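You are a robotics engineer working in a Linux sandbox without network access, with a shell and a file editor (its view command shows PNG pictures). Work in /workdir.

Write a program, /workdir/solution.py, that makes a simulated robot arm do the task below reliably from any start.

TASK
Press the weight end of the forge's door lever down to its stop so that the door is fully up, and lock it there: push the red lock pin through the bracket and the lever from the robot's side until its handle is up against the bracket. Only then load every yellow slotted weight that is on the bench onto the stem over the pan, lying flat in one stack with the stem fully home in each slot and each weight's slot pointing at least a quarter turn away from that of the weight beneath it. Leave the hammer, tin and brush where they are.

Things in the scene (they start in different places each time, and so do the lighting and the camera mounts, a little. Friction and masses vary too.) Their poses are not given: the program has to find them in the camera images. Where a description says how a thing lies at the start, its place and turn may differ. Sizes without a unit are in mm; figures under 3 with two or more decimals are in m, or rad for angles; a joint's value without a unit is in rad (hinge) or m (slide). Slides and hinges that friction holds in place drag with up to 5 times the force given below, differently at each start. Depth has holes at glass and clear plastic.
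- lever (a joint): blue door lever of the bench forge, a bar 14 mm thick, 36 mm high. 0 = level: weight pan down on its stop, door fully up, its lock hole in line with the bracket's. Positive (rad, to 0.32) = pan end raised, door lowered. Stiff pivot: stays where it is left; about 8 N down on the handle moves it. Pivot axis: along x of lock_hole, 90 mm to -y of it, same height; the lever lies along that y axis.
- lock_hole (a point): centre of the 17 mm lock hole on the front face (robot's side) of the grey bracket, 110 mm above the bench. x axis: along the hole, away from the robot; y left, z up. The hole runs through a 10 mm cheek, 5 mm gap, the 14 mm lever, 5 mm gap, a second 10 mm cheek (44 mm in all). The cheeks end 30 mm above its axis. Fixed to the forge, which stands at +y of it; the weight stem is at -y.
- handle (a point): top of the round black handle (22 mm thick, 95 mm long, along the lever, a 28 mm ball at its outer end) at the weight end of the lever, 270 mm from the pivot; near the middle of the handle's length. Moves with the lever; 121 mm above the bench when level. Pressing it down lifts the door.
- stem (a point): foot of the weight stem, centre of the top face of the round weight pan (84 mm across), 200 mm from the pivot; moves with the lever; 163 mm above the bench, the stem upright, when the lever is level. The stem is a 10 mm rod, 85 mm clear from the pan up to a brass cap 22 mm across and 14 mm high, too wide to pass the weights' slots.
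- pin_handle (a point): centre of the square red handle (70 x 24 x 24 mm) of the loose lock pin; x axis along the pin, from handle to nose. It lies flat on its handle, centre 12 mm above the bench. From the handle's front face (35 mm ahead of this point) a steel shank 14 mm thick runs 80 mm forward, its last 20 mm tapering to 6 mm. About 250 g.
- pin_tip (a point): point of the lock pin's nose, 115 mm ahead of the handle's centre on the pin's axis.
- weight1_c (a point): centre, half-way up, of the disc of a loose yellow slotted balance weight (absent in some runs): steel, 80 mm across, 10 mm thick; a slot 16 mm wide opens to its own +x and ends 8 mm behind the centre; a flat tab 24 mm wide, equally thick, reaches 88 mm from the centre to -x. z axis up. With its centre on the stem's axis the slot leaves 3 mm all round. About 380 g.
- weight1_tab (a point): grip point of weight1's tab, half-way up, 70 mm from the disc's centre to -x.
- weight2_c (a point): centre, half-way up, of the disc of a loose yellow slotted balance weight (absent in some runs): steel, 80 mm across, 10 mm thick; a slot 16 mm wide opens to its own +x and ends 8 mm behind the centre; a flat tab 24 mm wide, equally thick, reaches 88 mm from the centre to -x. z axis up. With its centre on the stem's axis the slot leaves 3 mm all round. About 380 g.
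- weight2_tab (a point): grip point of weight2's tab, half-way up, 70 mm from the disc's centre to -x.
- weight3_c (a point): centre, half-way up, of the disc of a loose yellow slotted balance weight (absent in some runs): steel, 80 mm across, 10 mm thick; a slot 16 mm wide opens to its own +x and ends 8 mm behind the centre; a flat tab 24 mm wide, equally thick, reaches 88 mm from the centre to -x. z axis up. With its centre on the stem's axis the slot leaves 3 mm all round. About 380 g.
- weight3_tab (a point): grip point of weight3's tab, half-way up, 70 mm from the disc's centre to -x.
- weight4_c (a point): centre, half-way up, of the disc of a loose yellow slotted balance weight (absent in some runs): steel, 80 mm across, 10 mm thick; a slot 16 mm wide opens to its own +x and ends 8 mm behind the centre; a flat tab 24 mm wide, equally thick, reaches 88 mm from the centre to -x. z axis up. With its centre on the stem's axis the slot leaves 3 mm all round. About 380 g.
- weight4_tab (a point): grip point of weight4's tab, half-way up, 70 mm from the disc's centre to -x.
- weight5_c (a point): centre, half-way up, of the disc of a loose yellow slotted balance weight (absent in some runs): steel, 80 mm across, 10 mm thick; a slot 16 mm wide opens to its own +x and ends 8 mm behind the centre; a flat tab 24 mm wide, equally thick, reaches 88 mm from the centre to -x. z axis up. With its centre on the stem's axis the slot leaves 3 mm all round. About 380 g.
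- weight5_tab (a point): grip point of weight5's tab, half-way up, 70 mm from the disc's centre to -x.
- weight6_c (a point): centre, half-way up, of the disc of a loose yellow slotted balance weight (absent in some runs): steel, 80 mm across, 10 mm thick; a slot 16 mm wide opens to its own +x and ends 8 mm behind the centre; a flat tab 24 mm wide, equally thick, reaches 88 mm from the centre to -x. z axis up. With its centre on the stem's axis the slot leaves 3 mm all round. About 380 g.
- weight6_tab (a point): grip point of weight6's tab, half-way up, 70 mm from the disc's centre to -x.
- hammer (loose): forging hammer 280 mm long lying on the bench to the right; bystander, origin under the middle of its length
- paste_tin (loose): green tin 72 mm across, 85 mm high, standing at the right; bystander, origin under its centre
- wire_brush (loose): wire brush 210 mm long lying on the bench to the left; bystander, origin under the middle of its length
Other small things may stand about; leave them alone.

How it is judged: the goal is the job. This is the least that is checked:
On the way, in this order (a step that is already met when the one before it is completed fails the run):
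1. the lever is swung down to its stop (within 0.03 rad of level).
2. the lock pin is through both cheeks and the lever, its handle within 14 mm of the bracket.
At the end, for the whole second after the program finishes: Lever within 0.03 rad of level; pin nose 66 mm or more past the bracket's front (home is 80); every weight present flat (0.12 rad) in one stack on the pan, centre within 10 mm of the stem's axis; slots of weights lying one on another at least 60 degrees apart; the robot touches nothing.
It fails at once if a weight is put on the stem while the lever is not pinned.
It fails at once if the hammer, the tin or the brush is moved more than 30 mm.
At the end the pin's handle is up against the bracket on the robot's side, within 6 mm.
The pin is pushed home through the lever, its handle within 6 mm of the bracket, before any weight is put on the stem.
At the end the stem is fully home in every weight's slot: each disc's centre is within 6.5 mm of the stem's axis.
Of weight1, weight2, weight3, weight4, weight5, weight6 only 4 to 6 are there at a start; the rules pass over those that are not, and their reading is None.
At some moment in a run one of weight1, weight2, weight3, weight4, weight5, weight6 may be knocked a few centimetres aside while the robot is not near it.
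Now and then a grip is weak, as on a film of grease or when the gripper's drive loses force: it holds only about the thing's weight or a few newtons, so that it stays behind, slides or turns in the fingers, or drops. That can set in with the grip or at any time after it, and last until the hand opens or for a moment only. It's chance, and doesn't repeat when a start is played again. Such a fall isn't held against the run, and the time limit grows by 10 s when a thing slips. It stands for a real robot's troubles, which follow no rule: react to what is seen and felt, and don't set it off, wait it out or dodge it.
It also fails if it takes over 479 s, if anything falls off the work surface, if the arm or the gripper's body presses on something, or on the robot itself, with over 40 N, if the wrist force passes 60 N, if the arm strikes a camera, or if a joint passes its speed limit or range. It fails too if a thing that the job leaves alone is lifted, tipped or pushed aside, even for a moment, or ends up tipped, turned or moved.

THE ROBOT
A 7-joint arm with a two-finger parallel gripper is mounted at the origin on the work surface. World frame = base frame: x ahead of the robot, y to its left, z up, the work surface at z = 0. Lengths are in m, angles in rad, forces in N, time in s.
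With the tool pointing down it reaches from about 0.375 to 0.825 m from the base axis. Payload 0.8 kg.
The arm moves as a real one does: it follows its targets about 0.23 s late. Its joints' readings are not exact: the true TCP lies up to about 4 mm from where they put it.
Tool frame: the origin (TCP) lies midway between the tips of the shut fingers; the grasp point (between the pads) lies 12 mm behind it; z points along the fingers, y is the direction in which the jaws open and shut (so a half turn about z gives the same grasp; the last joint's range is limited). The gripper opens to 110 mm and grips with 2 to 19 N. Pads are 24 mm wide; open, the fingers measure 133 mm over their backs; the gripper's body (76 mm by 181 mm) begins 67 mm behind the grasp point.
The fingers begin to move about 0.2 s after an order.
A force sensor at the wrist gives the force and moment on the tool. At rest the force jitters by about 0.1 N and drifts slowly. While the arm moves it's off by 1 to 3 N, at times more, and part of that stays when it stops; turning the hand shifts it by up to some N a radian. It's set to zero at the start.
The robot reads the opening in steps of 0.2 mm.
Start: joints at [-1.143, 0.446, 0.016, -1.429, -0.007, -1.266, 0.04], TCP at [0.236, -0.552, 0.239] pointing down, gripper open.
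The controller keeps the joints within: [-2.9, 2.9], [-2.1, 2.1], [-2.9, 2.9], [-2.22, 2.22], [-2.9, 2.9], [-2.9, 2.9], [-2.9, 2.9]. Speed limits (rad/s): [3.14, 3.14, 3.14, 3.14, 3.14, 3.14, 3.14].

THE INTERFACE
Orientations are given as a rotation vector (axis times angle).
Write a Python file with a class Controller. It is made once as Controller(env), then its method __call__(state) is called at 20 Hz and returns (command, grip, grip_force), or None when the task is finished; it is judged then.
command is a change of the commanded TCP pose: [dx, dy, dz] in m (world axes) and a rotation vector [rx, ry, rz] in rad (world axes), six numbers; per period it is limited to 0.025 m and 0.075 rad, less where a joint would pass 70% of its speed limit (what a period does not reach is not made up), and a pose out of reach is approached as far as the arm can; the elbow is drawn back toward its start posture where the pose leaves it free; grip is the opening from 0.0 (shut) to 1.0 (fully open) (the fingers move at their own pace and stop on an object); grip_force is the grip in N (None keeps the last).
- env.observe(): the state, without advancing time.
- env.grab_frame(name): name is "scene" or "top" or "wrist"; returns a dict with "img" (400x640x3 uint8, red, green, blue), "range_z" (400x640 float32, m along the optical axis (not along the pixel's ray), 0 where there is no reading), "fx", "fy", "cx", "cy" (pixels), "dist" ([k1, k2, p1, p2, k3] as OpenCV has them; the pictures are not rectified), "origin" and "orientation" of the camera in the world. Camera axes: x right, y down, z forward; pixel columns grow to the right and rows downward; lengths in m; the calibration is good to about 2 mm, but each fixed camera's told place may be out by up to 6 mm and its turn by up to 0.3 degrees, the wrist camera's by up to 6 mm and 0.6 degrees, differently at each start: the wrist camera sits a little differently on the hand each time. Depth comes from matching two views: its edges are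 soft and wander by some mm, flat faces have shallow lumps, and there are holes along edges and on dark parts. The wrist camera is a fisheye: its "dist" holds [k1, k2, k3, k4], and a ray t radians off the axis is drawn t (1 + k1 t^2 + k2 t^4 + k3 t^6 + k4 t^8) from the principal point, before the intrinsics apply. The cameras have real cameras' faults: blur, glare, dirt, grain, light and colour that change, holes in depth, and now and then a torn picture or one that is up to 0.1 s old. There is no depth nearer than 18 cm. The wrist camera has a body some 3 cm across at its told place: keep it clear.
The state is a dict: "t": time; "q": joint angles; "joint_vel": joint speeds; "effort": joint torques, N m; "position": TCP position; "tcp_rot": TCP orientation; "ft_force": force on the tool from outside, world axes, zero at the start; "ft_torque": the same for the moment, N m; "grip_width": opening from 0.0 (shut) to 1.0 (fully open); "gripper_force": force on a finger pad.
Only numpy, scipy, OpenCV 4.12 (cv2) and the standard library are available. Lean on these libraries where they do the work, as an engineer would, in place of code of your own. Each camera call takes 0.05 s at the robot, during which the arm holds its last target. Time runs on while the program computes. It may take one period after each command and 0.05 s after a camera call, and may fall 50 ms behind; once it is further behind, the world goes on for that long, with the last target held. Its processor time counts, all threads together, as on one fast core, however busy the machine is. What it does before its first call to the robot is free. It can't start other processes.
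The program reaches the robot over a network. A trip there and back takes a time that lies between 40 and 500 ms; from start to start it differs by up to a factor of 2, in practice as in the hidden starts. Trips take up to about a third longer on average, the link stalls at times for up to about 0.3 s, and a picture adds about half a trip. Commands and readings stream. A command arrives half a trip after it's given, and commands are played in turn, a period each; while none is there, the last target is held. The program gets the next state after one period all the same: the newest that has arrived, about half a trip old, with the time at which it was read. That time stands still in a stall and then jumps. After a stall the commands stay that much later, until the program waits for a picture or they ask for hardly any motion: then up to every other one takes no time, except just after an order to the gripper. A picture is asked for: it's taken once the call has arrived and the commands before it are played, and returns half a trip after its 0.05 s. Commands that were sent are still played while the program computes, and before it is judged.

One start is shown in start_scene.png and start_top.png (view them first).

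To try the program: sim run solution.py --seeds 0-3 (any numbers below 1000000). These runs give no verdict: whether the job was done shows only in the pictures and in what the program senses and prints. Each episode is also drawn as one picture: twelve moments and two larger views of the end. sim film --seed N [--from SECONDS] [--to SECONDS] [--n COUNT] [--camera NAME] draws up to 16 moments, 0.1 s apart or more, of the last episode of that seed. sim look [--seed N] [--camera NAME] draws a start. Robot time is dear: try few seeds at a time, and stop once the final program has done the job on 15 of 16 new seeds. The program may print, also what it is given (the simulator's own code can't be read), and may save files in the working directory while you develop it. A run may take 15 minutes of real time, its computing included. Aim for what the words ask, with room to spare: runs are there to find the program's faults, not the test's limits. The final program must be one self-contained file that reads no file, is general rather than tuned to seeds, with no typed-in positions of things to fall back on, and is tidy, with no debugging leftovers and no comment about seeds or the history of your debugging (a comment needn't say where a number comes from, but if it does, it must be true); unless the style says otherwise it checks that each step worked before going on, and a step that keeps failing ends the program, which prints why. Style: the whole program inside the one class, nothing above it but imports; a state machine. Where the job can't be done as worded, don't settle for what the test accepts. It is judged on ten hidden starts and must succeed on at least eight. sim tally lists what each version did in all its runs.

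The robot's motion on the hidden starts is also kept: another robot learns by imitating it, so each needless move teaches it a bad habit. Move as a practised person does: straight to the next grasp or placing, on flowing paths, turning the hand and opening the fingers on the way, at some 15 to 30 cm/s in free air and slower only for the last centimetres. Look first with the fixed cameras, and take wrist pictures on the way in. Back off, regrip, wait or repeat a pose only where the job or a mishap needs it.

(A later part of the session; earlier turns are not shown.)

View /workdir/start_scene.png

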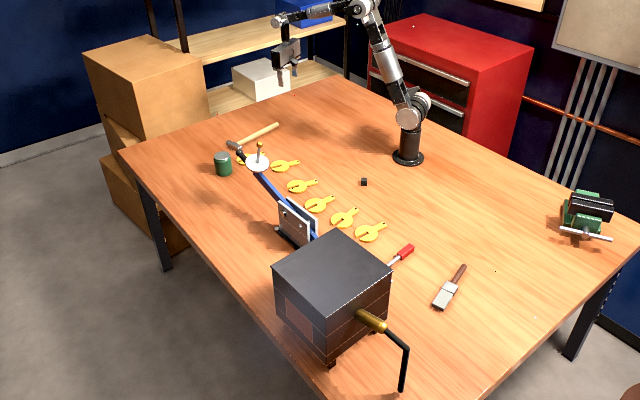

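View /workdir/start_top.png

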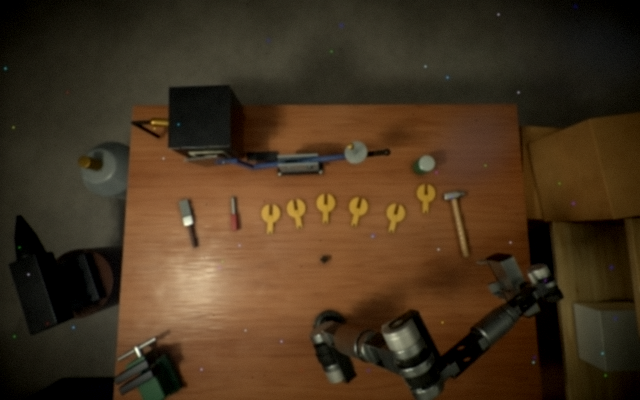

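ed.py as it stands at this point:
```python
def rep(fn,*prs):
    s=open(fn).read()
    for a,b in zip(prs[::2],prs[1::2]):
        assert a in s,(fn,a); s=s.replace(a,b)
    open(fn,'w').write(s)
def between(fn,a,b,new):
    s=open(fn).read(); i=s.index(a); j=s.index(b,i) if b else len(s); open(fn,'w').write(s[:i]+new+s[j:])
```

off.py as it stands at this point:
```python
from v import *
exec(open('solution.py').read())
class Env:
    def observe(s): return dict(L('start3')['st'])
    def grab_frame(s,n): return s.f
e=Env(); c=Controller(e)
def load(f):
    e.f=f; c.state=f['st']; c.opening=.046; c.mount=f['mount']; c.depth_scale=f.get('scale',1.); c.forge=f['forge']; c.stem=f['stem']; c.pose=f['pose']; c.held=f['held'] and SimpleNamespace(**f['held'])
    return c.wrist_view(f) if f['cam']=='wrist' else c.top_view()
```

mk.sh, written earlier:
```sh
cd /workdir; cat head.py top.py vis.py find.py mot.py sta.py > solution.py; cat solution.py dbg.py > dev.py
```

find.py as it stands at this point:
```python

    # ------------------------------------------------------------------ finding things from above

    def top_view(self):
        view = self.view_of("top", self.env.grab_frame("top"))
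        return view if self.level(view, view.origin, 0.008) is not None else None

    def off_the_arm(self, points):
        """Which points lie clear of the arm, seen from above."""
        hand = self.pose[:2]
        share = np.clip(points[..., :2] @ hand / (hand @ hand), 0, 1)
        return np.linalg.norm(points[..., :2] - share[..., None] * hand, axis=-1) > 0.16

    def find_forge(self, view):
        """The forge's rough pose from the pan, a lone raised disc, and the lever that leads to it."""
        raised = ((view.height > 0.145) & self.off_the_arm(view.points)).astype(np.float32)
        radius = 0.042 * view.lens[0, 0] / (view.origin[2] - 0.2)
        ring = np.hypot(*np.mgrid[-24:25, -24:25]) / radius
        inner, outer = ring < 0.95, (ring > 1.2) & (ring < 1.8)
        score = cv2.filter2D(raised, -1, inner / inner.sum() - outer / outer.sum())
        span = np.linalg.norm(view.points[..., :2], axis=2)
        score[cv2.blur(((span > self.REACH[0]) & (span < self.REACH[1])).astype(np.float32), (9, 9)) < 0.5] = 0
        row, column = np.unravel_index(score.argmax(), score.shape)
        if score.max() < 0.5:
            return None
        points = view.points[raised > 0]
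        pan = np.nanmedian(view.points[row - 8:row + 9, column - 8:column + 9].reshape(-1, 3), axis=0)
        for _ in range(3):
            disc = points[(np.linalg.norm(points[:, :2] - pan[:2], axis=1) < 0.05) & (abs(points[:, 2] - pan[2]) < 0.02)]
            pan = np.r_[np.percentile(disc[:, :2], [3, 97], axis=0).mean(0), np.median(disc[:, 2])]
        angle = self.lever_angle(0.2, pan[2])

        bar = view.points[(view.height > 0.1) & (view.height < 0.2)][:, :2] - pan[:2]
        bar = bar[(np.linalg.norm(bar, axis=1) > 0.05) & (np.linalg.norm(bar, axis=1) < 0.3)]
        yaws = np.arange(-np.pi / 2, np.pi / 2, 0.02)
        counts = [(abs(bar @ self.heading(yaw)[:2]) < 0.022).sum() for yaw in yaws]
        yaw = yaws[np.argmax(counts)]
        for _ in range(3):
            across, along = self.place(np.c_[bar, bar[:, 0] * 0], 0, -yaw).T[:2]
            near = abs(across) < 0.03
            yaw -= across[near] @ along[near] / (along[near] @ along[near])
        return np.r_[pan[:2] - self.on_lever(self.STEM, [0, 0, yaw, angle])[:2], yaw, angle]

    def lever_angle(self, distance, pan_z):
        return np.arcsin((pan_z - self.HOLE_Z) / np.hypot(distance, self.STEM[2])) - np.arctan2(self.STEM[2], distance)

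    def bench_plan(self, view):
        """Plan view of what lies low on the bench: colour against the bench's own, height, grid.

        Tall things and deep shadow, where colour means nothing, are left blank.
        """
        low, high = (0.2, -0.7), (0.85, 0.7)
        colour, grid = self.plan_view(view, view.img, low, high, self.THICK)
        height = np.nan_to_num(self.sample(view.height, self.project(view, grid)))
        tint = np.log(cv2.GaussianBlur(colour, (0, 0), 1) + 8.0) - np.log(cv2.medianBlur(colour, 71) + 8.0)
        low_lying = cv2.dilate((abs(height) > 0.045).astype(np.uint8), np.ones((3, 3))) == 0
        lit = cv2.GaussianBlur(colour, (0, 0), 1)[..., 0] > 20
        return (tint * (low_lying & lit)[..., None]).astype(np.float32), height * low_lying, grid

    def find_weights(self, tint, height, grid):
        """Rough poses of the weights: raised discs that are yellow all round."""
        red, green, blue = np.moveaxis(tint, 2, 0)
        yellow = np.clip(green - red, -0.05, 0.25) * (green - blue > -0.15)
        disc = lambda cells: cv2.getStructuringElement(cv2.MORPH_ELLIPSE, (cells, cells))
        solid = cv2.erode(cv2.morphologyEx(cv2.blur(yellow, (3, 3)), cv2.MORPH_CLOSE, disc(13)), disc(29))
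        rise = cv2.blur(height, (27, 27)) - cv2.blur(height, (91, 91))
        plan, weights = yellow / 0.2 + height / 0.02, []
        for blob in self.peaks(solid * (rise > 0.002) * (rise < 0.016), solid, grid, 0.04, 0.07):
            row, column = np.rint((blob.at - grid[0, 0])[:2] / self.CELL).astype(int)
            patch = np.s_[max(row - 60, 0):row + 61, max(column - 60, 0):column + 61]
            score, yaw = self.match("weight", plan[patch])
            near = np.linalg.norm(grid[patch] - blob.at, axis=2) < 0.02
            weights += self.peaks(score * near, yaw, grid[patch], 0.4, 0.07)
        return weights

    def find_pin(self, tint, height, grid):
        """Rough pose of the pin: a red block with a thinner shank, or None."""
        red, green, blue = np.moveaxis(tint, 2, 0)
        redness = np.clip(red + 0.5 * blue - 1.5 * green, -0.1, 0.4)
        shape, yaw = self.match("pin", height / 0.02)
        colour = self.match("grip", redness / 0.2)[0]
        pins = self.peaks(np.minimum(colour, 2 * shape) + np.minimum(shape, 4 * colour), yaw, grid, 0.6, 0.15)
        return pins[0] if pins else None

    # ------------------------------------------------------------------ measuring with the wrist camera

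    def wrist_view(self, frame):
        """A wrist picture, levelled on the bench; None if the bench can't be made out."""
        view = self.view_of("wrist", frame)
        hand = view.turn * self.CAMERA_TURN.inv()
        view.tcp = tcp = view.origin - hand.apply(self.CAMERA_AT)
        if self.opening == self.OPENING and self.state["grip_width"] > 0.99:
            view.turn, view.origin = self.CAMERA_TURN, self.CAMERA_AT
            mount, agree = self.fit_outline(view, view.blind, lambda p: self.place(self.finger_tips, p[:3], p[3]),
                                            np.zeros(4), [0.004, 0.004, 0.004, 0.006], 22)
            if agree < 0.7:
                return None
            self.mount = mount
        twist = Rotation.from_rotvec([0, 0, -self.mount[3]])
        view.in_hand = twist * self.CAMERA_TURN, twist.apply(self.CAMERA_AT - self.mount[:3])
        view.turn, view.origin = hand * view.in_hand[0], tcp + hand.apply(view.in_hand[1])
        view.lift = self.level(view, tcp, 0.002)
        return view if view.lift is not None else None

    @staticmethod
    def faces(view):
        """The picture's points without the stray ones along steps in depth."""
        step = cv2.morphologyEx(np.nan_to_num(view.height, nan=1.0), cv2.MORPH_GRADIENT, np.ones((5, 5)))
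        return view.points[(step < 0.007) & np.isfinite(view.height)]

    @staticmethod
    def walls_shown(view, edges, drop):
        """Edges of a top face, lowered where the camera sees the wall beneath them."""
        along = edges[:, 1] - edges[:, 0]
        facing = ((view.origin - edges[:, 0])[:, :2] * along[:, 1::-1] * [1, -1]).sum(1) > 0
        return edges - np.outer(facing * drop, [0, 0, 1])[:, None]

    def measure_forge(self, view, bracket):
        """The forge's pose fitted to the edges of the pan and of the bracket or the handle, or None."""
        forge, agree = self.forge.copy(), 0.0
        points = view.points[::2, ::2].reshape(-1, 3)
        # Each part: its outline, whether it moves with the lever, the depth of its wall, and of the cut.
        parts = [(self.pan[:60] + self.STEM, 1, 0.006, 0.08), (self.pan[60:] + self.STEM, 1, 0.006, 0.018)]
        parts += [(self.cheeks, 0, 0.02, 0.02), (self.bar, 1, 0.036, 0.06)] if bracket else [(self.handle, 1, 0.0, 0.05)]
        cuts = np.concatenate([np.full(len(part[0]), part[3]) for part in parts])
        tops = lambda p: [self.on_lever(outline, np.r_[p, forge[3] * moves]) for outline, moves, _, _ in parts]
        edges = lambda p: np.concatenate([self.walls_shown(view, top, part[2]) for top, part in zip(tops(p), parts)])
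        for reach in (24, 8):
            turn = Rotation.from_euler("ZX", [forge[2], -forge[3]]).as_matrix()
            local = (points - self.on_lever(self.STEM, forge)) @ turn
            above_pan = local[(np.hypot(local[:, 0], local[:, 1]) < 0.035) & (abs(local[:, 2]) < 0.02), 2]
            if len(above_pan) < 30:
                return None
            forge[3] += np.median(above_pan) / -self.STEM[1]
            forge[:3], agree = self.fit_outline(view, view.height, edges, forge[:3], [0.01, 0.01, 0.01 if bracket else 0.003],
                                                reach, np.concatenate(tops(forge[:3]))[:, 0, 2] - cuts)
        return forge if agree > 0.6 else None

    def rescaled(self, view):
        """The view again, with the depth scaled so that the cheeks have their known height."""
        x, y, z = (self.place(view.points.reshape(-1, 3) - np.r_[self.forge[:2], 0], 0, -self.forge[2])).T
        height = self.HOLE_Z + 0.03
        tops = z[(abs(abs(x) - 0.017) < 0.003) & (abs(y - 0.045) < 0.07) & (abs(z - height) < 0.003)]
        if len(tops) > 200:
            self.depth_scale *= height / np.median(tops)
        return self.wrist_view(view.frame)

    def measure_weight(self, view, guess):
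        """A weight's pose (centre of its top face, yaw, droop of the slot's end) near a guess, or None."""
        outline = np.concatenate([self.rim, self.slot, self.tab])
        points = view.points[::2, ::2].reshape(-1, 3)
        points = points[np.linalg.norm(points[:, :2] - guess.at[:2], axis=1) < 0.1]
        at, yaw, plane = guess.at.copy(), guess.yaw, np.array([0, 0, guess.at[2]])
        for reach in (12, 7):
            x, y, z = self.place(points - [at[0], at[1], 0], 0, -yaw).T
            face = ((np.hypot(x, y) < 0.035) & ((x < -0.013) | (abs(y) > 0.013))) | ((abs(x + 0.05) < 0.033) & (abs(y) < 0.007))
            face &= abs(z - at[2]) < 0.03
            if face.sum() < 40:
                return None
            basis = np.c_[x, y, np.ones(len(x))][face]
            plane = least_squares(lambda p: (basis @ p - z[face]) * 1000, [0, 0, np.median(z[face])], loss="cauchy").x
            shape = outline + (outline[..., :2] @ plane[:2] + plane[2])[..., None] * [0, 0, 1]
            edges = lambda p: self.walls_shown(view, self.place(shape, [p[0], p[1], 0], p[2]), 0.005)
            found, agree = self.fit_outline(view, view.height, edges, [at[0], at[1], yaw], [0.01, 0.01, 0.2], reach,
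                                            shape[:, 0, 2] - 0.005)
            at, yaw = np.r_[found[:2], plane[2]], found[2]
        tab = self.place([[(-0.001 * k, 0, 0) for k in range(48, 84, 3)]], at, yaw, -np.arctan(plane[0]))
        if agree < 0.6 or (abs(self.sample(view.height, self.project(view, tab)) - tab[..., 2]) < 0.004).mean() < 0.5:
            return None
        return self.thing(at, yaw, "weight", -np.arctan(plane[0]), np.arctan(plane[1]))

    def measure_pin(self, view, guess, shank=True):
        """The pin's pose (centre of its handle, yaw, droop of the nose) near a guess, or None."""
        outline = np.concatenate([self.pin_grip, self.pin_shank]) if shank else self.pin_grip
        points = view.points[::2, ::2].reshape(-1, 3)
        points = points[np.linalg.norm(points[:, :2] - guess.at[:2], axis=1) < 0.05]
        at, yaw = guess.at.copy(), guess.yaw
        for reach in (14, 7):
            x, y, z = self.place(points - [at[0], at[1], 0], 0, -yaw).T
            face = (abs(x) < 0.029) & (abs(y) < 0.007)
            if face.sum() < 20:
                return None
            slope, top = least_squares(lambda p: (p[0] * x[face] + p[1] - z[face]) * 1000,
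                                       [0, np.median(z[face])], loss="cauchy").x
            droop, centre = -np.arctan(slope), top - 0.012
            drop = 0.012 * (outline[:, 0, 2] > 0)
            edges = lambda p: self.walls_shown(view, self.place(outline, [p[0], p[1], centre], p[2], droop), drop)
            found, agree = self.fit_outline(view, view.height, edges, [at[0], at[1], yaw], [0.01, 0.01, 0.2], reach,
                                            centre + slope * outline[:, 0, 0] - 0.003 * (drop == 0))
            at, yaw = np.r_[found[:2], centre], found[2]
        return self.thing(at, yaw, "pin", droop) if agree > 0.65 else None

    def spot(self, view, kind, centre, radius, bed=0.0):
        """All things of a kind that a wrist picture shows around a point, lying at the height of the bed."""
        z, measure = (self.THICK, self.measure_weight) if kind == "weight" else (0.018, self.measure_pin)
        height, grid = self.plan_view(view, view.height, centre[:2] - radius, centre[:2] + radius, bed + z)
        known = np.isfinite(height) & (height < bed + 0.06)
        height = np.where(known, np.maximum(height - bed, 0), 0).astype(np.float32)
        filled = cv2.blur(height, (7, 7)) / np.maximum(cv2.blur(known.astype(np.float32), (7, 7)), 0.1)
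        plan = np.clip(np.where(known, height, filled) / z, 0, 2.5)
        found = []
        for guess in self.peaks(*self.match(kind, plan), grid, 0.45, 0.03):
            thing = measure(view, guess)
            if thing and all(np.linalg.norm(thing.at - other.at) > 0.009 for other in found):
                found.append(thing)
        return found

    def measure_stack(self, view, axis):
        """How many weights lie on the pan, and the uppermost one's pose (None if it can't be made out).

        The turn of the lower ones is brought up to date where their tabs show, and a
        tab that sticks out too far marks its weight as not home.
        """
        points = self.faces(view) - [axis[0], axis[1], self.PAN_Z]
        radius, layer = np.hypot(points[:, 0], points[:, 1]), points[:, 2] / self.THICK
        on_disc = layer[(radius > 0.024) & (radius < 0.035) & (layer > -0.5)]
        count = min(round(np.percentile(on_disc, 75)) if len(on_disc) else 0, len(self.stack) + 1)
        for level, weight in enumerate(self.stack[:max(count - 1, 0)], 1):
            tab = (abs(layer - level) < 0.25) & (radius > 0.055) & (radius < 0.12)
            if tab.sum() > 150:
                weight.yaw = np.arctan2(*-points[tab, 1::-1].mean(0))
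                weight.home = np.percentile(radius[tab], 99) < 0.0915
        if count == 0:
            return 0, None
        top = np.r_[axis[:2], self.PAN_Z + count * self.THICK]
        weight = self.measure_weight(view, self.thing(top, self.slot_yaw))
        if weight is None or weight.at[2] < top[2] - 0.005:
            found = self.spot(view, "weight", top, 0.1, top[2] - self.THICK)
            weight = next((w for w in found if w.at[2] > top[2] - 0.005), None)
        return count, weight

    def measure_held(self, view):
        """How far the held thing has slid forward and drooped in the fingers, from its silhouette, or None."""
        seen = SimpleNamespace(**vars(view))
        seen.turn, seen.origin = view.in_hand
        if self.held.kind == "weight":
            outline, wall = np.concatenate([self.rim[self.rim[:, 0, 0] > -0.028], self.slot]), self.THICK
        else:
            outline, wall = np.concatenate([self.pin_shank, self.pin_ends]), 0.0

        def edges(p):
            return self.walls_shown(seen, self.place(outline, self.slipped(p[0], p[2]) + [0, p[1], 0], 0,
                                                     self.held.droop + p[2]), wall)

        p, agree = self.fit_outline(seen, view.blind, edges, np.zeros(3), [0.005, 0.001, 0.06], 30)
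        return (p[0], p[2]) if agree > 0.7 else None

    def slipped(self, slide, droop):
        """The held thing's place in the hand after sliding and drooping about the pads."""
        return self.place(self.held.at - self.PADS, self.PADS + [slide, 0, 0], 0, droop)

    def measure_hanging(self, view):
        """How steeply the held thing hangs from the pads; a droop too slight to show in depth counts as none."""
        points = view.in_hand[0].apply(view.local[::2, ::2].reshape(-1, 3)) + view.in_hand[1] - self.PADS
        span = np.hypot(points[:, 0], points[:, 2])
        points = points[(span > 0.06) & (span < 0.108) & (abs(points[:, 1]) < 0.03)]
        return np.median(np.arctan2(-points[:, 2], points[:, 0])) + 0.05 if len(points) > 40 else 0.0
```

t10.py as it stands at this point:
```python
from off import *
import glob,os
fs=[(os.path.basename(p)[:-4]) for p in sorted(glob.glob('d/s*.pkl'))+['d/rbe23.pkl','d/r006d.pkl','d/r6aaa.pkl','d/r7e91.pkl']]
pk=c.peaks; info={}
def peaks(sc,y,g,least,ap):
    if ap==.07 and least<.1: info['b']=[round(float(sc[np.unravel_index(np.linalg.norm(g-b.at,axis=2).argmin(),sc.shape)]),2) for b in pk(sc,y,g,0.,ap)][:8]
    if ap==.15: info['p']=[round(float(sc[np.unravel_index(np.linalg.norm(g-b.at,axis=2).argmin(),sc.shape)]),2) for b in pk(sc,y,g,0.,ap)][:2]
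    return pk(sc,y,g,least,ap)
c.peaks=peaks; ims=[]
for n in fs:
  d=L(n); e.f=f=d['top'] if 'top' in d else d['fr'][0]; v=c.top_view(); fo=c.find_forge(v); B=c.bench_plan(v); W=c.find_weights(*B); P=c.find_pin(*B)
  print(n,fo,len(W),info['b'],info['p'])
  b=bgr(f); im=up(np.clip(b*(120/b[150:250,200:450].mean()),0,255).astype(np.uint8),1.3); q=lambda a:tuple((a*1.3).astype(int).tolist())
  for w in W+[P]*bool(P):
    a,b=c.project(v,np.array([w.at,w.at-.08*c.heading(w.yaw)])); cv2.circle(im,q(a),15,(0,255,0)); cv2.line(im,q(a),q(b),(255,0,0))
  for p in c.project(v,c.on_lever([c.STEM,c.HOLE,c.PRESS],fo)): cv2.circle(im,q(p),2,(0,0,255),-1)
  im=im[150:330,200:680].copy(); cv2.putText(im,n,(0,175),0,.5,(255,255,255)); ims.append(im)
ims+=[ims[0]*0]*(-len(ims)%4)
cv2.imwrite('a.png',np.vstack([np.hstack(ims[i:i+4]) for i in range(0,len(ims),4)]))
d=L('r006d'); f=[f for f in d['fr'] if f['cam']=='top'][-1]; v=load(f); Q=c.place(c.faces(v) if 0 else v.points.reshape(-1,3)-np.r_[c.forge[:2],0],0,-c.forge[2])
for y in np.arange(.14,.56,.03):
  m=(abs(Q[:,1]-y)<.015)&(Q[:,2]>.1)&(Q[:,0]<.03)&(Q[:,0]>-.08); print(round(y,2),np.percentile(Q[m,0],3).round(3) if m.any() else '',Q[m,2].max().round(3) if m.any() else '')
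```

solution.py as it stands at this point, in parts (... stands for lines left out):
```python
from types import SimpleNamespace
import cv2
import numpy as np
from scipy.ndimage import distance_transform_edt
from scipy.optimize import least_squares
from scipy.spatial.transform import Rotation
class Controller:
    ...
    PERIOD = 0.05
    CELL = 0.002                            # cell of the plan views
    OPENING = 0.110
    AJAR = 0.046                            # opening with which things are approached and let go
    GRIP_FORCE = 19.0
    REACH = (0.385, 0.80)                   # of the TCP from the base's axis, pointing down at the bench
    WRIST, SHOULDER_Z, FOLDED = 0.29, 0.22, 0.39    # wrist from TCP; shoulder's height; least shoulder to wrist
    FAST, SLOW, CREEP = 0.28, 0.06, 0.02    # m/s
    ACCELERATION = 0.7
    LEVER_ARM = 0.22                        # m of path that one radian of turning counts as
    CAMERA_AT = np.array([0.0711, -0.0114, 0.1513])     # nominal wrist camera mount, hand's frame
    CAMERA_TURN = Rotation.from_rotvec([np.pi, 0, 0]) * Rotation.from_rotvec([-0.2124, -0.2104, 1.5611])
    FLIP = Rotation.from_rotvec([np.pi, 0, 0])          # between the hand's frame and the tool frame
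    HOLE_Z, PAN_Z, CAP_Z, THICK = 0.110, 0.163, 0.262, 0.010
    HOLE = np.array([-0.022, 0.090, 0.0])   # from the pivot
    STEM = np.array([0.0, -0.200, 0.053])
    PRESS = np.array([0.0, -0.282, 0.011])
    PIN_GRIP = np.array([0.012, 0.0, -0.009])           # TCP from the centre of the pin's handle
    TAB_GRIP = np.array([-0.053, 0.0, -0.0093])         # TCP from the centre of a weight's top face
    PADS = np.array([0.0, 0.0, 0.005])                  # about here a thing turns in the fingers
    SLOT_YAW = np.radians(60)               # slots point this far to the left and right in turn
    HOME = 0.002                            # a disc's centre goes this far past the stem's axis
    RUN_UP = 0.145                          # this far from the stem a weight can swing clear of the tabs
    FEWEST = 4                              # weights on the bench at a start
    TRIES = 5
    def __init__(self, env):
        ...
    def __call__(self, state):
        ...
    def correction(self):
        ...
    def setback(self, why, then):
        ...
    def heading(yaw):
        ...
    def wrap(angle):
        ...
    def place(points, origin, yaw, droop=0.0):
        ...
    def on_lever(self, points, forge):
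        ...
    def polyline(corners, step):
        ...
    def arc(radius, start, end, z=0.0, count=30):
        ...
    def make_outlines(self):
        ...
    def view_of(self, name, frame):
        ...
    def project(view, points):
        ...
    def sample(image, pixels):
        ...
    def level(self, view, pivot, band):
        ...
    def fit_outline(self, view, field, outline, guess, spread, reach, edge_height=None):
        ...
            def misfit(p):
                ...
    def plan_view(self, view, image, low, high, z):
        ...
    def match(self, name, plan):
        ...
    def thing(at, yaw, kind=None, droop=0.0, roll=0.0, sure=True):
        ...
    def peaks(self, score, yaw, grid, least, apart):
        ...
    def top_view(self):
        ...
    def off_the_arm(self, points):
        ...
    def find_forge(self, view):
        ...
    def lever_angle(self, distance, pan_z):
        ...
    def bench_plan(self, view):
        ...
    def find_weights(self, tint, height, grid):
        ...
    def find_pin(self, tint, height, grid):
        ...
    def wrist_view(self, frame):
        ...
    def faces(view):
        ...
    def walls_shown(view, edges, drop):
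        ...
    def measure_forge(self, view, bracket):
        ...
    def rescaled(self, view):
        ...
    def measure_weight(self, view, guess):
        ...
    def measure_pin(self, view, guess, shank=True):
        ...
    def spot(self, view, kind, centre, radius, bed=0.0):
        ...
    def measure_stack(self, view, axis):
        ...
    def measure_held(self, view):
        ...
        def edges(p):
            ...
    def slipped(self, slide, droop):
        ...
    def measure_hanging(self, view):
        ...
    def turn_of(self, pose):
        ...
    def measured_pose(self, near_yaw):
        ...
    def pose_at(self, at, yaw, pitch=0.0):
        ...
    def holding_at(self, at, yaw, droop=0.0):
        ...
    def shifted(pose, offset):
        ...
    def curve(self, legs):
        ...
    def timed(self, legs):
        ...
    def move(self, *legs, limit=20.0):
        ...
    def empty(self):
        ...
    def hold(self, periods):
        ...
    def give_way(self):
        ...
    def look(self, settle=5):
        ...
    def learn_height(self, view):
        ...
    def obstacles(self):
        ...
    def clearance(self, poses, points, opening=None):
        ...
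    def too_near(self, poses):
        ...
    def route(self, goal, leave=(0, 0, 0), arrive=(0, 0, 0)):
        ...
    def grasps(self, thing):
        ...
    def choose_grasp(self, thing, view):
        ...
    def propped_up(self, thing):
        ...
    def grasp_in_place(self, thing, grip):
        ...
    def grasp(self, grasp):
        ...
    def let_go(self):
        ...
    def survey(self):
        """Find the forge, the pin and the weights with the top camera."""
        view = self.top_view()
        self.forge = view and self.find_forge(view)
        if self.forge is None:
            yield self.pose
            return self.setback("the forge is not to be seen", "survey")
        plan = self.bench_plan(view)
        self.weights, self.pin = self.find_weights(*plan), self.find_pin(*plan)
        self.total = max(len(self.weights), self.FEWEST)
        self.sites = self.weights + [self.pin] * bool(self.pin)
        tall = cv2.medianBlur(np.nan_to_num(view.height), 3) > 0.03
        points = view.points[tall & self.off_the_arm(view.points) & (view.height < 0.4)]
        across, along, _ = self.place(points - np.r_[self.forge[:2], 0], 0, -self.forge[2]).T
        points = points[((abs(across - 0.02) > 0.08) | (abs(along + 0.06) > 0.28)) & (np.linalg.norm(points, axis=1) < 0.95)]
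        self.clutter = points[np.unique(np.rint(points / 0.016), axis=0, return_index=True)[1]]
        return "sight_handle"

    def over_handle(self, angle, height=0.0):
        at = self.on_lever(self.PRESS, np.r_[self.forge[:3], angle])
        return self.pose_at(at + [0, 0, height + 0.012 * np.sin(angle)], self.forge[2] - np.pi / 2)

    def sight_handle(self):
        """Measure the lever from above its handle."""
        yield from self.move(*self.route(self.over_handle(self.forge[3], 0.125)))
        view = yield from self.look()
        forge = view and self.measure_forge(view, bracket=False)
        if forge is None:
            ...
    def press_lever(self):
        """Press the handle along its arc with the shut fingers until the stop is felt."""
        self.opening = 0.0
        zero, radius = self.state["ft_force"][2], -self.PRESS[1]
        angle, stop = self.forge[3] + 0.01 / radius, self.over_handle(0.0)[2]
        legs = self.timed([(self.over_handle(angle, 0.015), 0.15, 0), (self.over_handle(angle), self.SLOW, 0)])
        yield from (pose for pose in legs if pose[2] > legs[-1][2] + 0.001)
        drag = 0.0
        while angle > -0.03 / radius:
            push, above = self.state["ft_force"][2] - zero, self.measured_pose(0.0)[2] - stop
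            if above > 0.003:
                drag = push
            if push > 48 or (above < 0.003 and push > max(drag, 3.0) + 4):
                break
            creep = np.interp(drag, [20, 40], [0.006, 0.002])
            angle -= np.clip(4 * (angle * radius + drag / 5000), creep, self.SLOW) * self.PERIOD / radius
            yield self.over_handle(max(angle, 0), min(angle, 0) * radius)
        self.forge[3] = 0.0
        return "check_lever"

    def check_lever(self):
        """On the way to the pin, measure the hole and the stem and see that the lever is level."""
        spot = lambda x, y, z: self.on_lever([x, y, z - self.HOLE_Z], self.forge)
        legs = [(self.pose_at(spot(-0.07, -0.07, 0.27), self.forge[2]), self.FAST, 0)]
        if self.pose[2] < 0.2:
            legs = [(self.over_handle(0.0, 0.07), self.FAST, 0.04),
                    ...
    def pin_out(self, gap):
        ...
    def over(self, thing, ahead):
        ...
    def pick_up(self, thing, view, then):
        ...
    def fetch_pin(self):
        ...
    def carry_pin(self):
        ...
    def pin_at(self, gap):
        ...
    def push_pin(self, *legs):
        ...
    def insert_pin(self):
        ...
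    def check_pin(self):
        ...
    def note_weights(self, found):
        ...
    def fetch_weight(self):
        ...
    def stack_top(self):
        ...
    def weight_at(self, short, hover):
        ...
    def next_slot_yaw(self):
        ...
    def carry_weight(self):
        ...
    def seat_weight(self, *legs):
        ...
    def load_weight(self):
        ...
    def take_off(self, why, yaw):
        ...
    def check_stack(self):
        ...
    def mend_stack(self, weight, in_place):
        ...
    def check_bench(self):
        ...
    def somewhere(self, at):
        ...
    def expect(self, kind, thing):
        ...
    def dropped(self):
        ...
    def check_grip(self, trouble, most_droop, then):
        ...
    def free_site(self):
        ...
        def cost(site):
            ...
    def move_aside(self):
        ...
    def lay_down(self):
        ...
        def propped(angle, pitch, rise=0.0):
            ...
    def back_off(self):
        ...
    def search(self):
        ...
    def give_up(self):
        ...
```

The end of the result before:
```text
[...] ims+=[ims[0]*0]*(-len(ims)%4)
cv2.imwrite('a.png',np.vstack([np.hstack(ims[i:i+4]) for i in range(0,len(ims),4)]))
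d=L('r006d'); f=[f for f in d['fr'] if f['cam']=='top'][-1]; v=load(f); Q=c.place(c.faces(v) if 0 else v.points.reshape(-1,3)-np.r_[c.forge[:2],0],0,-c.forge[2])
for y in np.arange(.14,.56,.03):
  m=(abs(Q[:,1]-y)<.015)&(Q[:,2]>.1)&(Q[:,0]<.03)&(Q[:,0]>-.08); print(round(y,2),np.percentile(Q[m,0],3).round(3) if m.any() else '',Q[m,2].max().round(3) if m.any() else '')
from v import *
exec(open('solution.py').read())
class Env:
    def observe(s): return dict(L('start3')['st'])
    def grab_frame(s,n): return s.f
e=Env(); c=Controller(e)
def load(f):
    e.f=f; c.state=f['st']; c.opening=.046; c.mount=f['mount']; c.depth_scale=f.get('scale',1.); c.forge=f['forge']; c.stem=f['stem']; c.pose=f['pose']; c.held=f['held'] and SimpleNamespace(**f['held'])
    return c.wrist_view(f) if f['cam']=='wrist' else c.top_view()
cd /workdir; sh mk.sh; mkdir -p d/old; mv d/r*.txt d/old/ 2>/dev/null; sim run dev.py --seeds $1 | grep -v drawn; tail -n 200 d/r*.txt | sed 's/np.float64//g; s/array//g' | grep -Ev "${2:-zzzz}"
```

```bash
cd /workdir && python3 - <<'E'
from ed import *
between('find.py','    def find_weights','    def find_pin','''    def find_weights(self, tint, height, grid):
        """Rough poses of the weights, where yellowness, brightness and height together correlate with their shape."""
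        halve = lambda plan: cv2.resize(plan.astype(np.float32), None, fx=0.5, fy=0.5, interpolation=cv2.INTER_AREA)
        red, green = tint[..., 0], tint[..., 1]
        signs = halve(np.dstack([(green - red) / 0.02, green / 0.04, height / 0.002]))      # in units of their noise
        scores = []
        for template in map(cv2.pyrDown, self.templates["weight"]):
            window = (abs(template) > 1e-5) / np.count_nonzero(abs(template) > 1e-5)
            shape = np.clip(template / template.max(), 0, 1)
            shape -= (shape * window).sum()
            shape /= np.sqrt((shape ** 2 * window).sum())
            variance = cv2.filter2D(signs ** 2, -1, window) - cv2.filter2D(signs, -1, window) ** 2
            scores.append((cv2.filter2D(signs, -1, shape * window) / np.sqrt(np.maximum(variance, 0) + 1)).mean(2))
        return self.peaks(np.max(scores, 0), self.yaws[np.argmax(scores, 0)], halve(grid).astype(float), 0.62, 0.07)

''')
E
sh mk.sh; cat > t12.py <<'E'
from off import *
import glob,os,time
fs=[(os.path.basename(p)[:-4]) for p in sorted(glob.glob('d/s*.pkl'))+['d/rbe23.pkl','d/r006d.pkl','d/r6aaa.pkl','d/r7e91.pkl']]
N=[5,5,4,5,5,4,6,4,5,4,5,6,4,5,4,4,5,6,6,5,5,5,5,4,5,5,5,4,4,6,5,5,5,5]
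for n,k in zip(fs,N):
  d=L(n); e.f=f=d['top'] if 'top' in d else d['fr'][0]; v=c.top_view(); B=c.bench_plan(v); t=time.process_time(); W=c.find_weights(*B)
  print(n,k,len(W),round(time.process_time()-t,2),'' if k==len(W) else 'XXX')
for p in sorted(glob.glob('d/r*.pkl')):
  n=os.path.basename(p)[:-4]; d=L(n); e.f=d['fr'][0]; v=c.top_view(); W=c.find_weights(*c.bench_plan(v)); print(n,np.array([np.r_[w.at[:2],w.yaw] for w in W]).round(2).tolist())
  for tag in 'sight_handle','check_lever','fetch_pin':
    fr=[f for f in d['fr'] if f['tag']==tag]
    if not fr: continue
    f=fr[0]; v=load(f); t=time.process_time(); S=c.spot(v,'weight',v.origin*[1,1,0],.35)
    print('  ',tag,v.origin.round(2),round(time.process_time()-t,2),[(round(w.at[0],2),round(w.at[1],2),round(w.yaw,2),round(w.at[2]*1e3), int(1e3*min(np.linalg.norm(w.at-o.at) for o in W))) for w in S])
  tops=[f for f in d['fr'] if f['cam']=='top'][1:]
  for f in tops: v=load(f); print('   top',f['tag'],[w.at.round(2) for w in c.find_weights(*c.bench_plan(v))])
E
python3 t12.py | sed 's/np.float64//g'
```

```text
s1109 5 5 1.17 
s18b1 5 5 1.14 
s1b5d 4 4 1.17 
s2228 5 5 1.21 
s2c49 5 5 1.19 
s3855 4 4 1.21 
s44c0 6 6 1.17 
s4c92 4 4 1.18 
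s4cfe 5 5 1.17 
s4f83 4 4 1.19 
s54ee 5 5 1.19 
s6414 6 6 1.17 
s6c90 4 3 1.18 XXX
s6d87 5 3 1.13 XXX
s7396 4 4 1.17 
sa136 4 4 1.12 
sb5ed 5 5 1.14 
sbedc 6 6 1.13 
sca27 6 6 1.12 
se755 5 5 1.13 
se81d 5 5 1.13 
sea06 5 5 1.14 
sfc73 5 5 1.12 
sff1b 4 4 1.12 
start0 5 5 1.14 
start1 5 5 1.13 
start2 5 5 1.16 
start3 4 4 1.15 
start4 4 4 1.14 
start5 6 6 1.13 
rbe23 5 5 1.14 
r006d 5 5 1.21 
r6aaa 5 5 1.17 
r7e91 5 5 1.19 
r006d [[0.55, -0.43, -0.17], [0.46, -0.23, 0.52], [0.55, -0.16, -0.17], [0.52, 0.28, 0.17], [0.46, 0.17, 0.17]]
   sight_handle [ 0.63 -0.23  0.45] 0.44 [((0.46), (-0.23), (0.51), 10, 7), ((0.55), (-0.16), (-0.12), 10, 8)]
   check_lever [0.67 0.03 0.42] 0.71 [((0.46), (-0.23), (0.5), 10, 7), ((0.53), (0.28), (0.27), 10, 5), ((0.55), (-0.16), (-0.13), 10, 7)]
   fetch_pin [0.58 0.34 0.29] 0.72 [((0.53), (0.28), (0.25), 10, 6), ((0.47), (0.17), (0.24), 10, 6)]
   top check_bench []
r1e43 [[0.56, -0.15, -0.17], [0.42, -0.23, 0.52], [0.56, -0.43, -0.17], [0.52, 0.08, -0.35], [0.48, 0.24, 0.17]]
   sight_handle [ 0.64 -0.18  0.45] 0.46 [((0.57), (-0.15), (-0.16), 10, 8), ((0.43), (-0.24), (0.42), 10, 9)]
   check_lever [0.64 0.08 0.42] 0.71 [((0.52), (0.08), (-0.36), 10, 6), ((0.57), (-0.15), (-0.16), 10, 7), ((0.48), (0.23), (0.09), 10, 6), ((0.43), (-0.24), (0.42), 10, 7)]
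   fetch_pin [0.55 0.39 0.29] 0.68 [((0.48), (0.24), (0.08), 10, 5)]
   top check_bench []
r3b80 [[0.54, -0.15, -0.35], [0.5, 0.26, -0.17], [0.5, -0.02, -0.17], [0.48, 0.1, -0.35], [0.53, -0.37, 0.0]]
   sight_handle [ 0.63 -0.31  0.44] 0.46 [((0.53), (-0.37), (0.05), 10, 2), ((0.5), (-0.02), (-0.11), 10, 2)]
   check_lever [ 0.63 -0.05  0.42] 0.65 [((0.54), (-0.15), (-0.32), 10, 1), ((0.48), (0.1), (-0.32), 10, 0), ((0.5), (-0.02), (-0.11), 10, 2), ((0.5), (0.26), (-0.22), 10, 1), ((0.53), (-0.37), (0.05), 10, 2)]
   fetch_pin [0.51 0.42 0.28] 0.67 [((0.5), (0.26), (-0.23), 10, 0)]
   top check_bench []
r6aaa [[0.53, -0.17, -0.17], [0.48, -0.27, 0.0], [0.52, -0.41, -0.17], [0.54, 0.0, -0.17], [0.55, 0.31, 0.35]]
   sight_handle [ 0.64 -0.22  0.48] 0.46 [((0.48), (-0.28), (0.02), 10, 4), ((0.53), (-0.17), (-0.18), 10, 4)]
   check_lever [0.66 0.04 0.42] 0.68 [((0.48), (-0.28), (0.02), 10, 5), ((0.53), (-0.17), (-0.19), 10, 6), ((0.55), (0.3), (0.3), 10, 6)]
   fetch_pin [0.57 0.39 0.28] 0.67 [((0.55), (0.31), (0.29), 10, 5)]
   top check_bench []
r7e91 [[0.56, -0.37, -0.35], [0.57, 0.0, 0.0], [0.51, -0.18, -0.52], [0.56, 0.18, 0.17], [0.56, 0.3, 0.35]]
   sight_handle [ 0.67 -0.25  0.47] 0.46 [((0.51), (-0.19), (-0.54), 10, 8), ((0.55), (-0.37), (-0.44), 10, 8)]
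   check_lever [0.67 0.01 0.42] 0.71 [((0.57), (0.0), (0.04), 10, 6), ((0.51), (-0.19), (-0.54), 10, 5), ((0.56), (0.18), (0.27), 10, 5), ((0.55), (0.3), (0.28), 10, 7)]
   fetch_pin [0.52 0.41 0.29] 0.68 [((0.56), (0.3), (0.27), 10, 4)]
   top check_bench []
r862c [[0.52, -0.2, 0.17], [0.5, 0.0, 0.0], [0.49, -0.38, 0.17], [0.56, 0.26, 0.35]]
   sight_handle [ 0.62 -0.27  0.48] 0.43 [((0.52), (-0.2), (0.12), 10, 5)]
   check_lever [ 0.66 -0.01  0.42] 0.6 [((0.56), (0.26), (0.27), 10, 1), ((0.52), (-0.21), (0.09), 10, 6)]
   fetch_pin [0.53 0.45 0.28] 0.7 [((0.56), (0.26), (0.25), 10, 5)]
   top check_bench []
rbe23 [[0.46, -0.44, -0.35], [0.47, 0.2, -0.17], [0.49, -0.11, 0.0], [0.53, -0.01, -0.35], [0.54, -0.3, 0.17]]
   sight_handle [ 0.62 -0.21  0.47] 0.5 [((0.49), (-0.11), (0.05), 10, 6), ((0.54), (-0.3), (0.15), 10, 5), ((0.53), (-0.0), (-0.4), 10, 7)]
   check_lever [0.62 0.05 0.42] 0.68 [((0.47), (0.2), (-0.17), 10, 4), ((0.49), (-0.11), (0.06), 10, 4), ((0.53), (-0.01), (-0.4), 10, 5)]
   fetch_pin [0.51 0.38 0.29] 0.71 [((0.47), (0.2), (-0.17), 10, 5)]
   top search [array([ 0.46, -0.44,  0.01])]
   top search []
   top search []
   top search []
   top search []
   top search []
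   top search []
   top search []
rc095 [[0.51, 0.19, -0.35], [0.53, -0.26, 0.17], [0.46, -0.16, 0.0], [0.52, 0.0, 0.0], [0.57, -0.37, 0.35]]
   sight_handle [ 0.57 -0.25  0.46] 0.53 [((0.53), (-0.26), (0.14), 10, 5), ((0.46), (-0.16), (-0.06), 10, 4)]
   check_lever [0.61 0.01 0.42] 0.67 [((0.51), (0.19), (-0.35), 10, 1), ((0.52), (0.0), (-0.07), 10, 2), ((0.46), (-0.16), (-0.06), 10, 5), ((0.53), (-0.26), (0.15), 10, 4)]
   fetch_pin [0.6  0.36 0.29] 0.64 [((0.51), (0.19), (-0.37), 10, 2)]
   top check_bench []
re223 [[0.52, -0.18, 0.17], [0.55, -0.43, -0.17], [0.52, 0.23, -0.17], [0.56, -0.0, 0.17], [0.48, 0.11, 0.0], [0.52, -0.31, -0.17]]
   sight_handle [ 0.64 -0.23  0.47] 0.49 [((0.52), (-0.18), (0.21), 10, 5), ((0.52), (-0.32), (-0.08), 10, 4)]
   check_lever [0.67 0.03 0.43] 0.74 [((0.56), (-0.0), (0.21), 10, 3), ((0.53), (-0.18), (0.21), 10, 8), ((0.53), (0.23), (-0.11), 10, 0)]
   fetch_pin [0.51 0.37 0.29] 0.74 [((0.53), (0.24), (-0.13), 10, 3), ((0.48), (0.11), (-0.06), 10, 4)]
   top check_bench []
rffc8 [[0.46, 0.18, 0.17], [0.45, -0.35, 0.17], [0.52, 0.28, -0.17], [0.51, -0.02, -0.52]]
   sight_handle [ 0.61 -0.26  0.44] 0.46 []
   check_lever [0.64 0.01 0.42] 0.62 [((0.52), (0.28), (-0.16), 10, 1), ((0.46), (0.18), (0.1), 10, 1)]
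   fetch_pin [0.53 0.35 0.29] 0.71 [((0.51), (0.28), (-0.17), 10, 2), ((0.46), (0.18), (0.08), 10, 0)]
   top check_bench []
```

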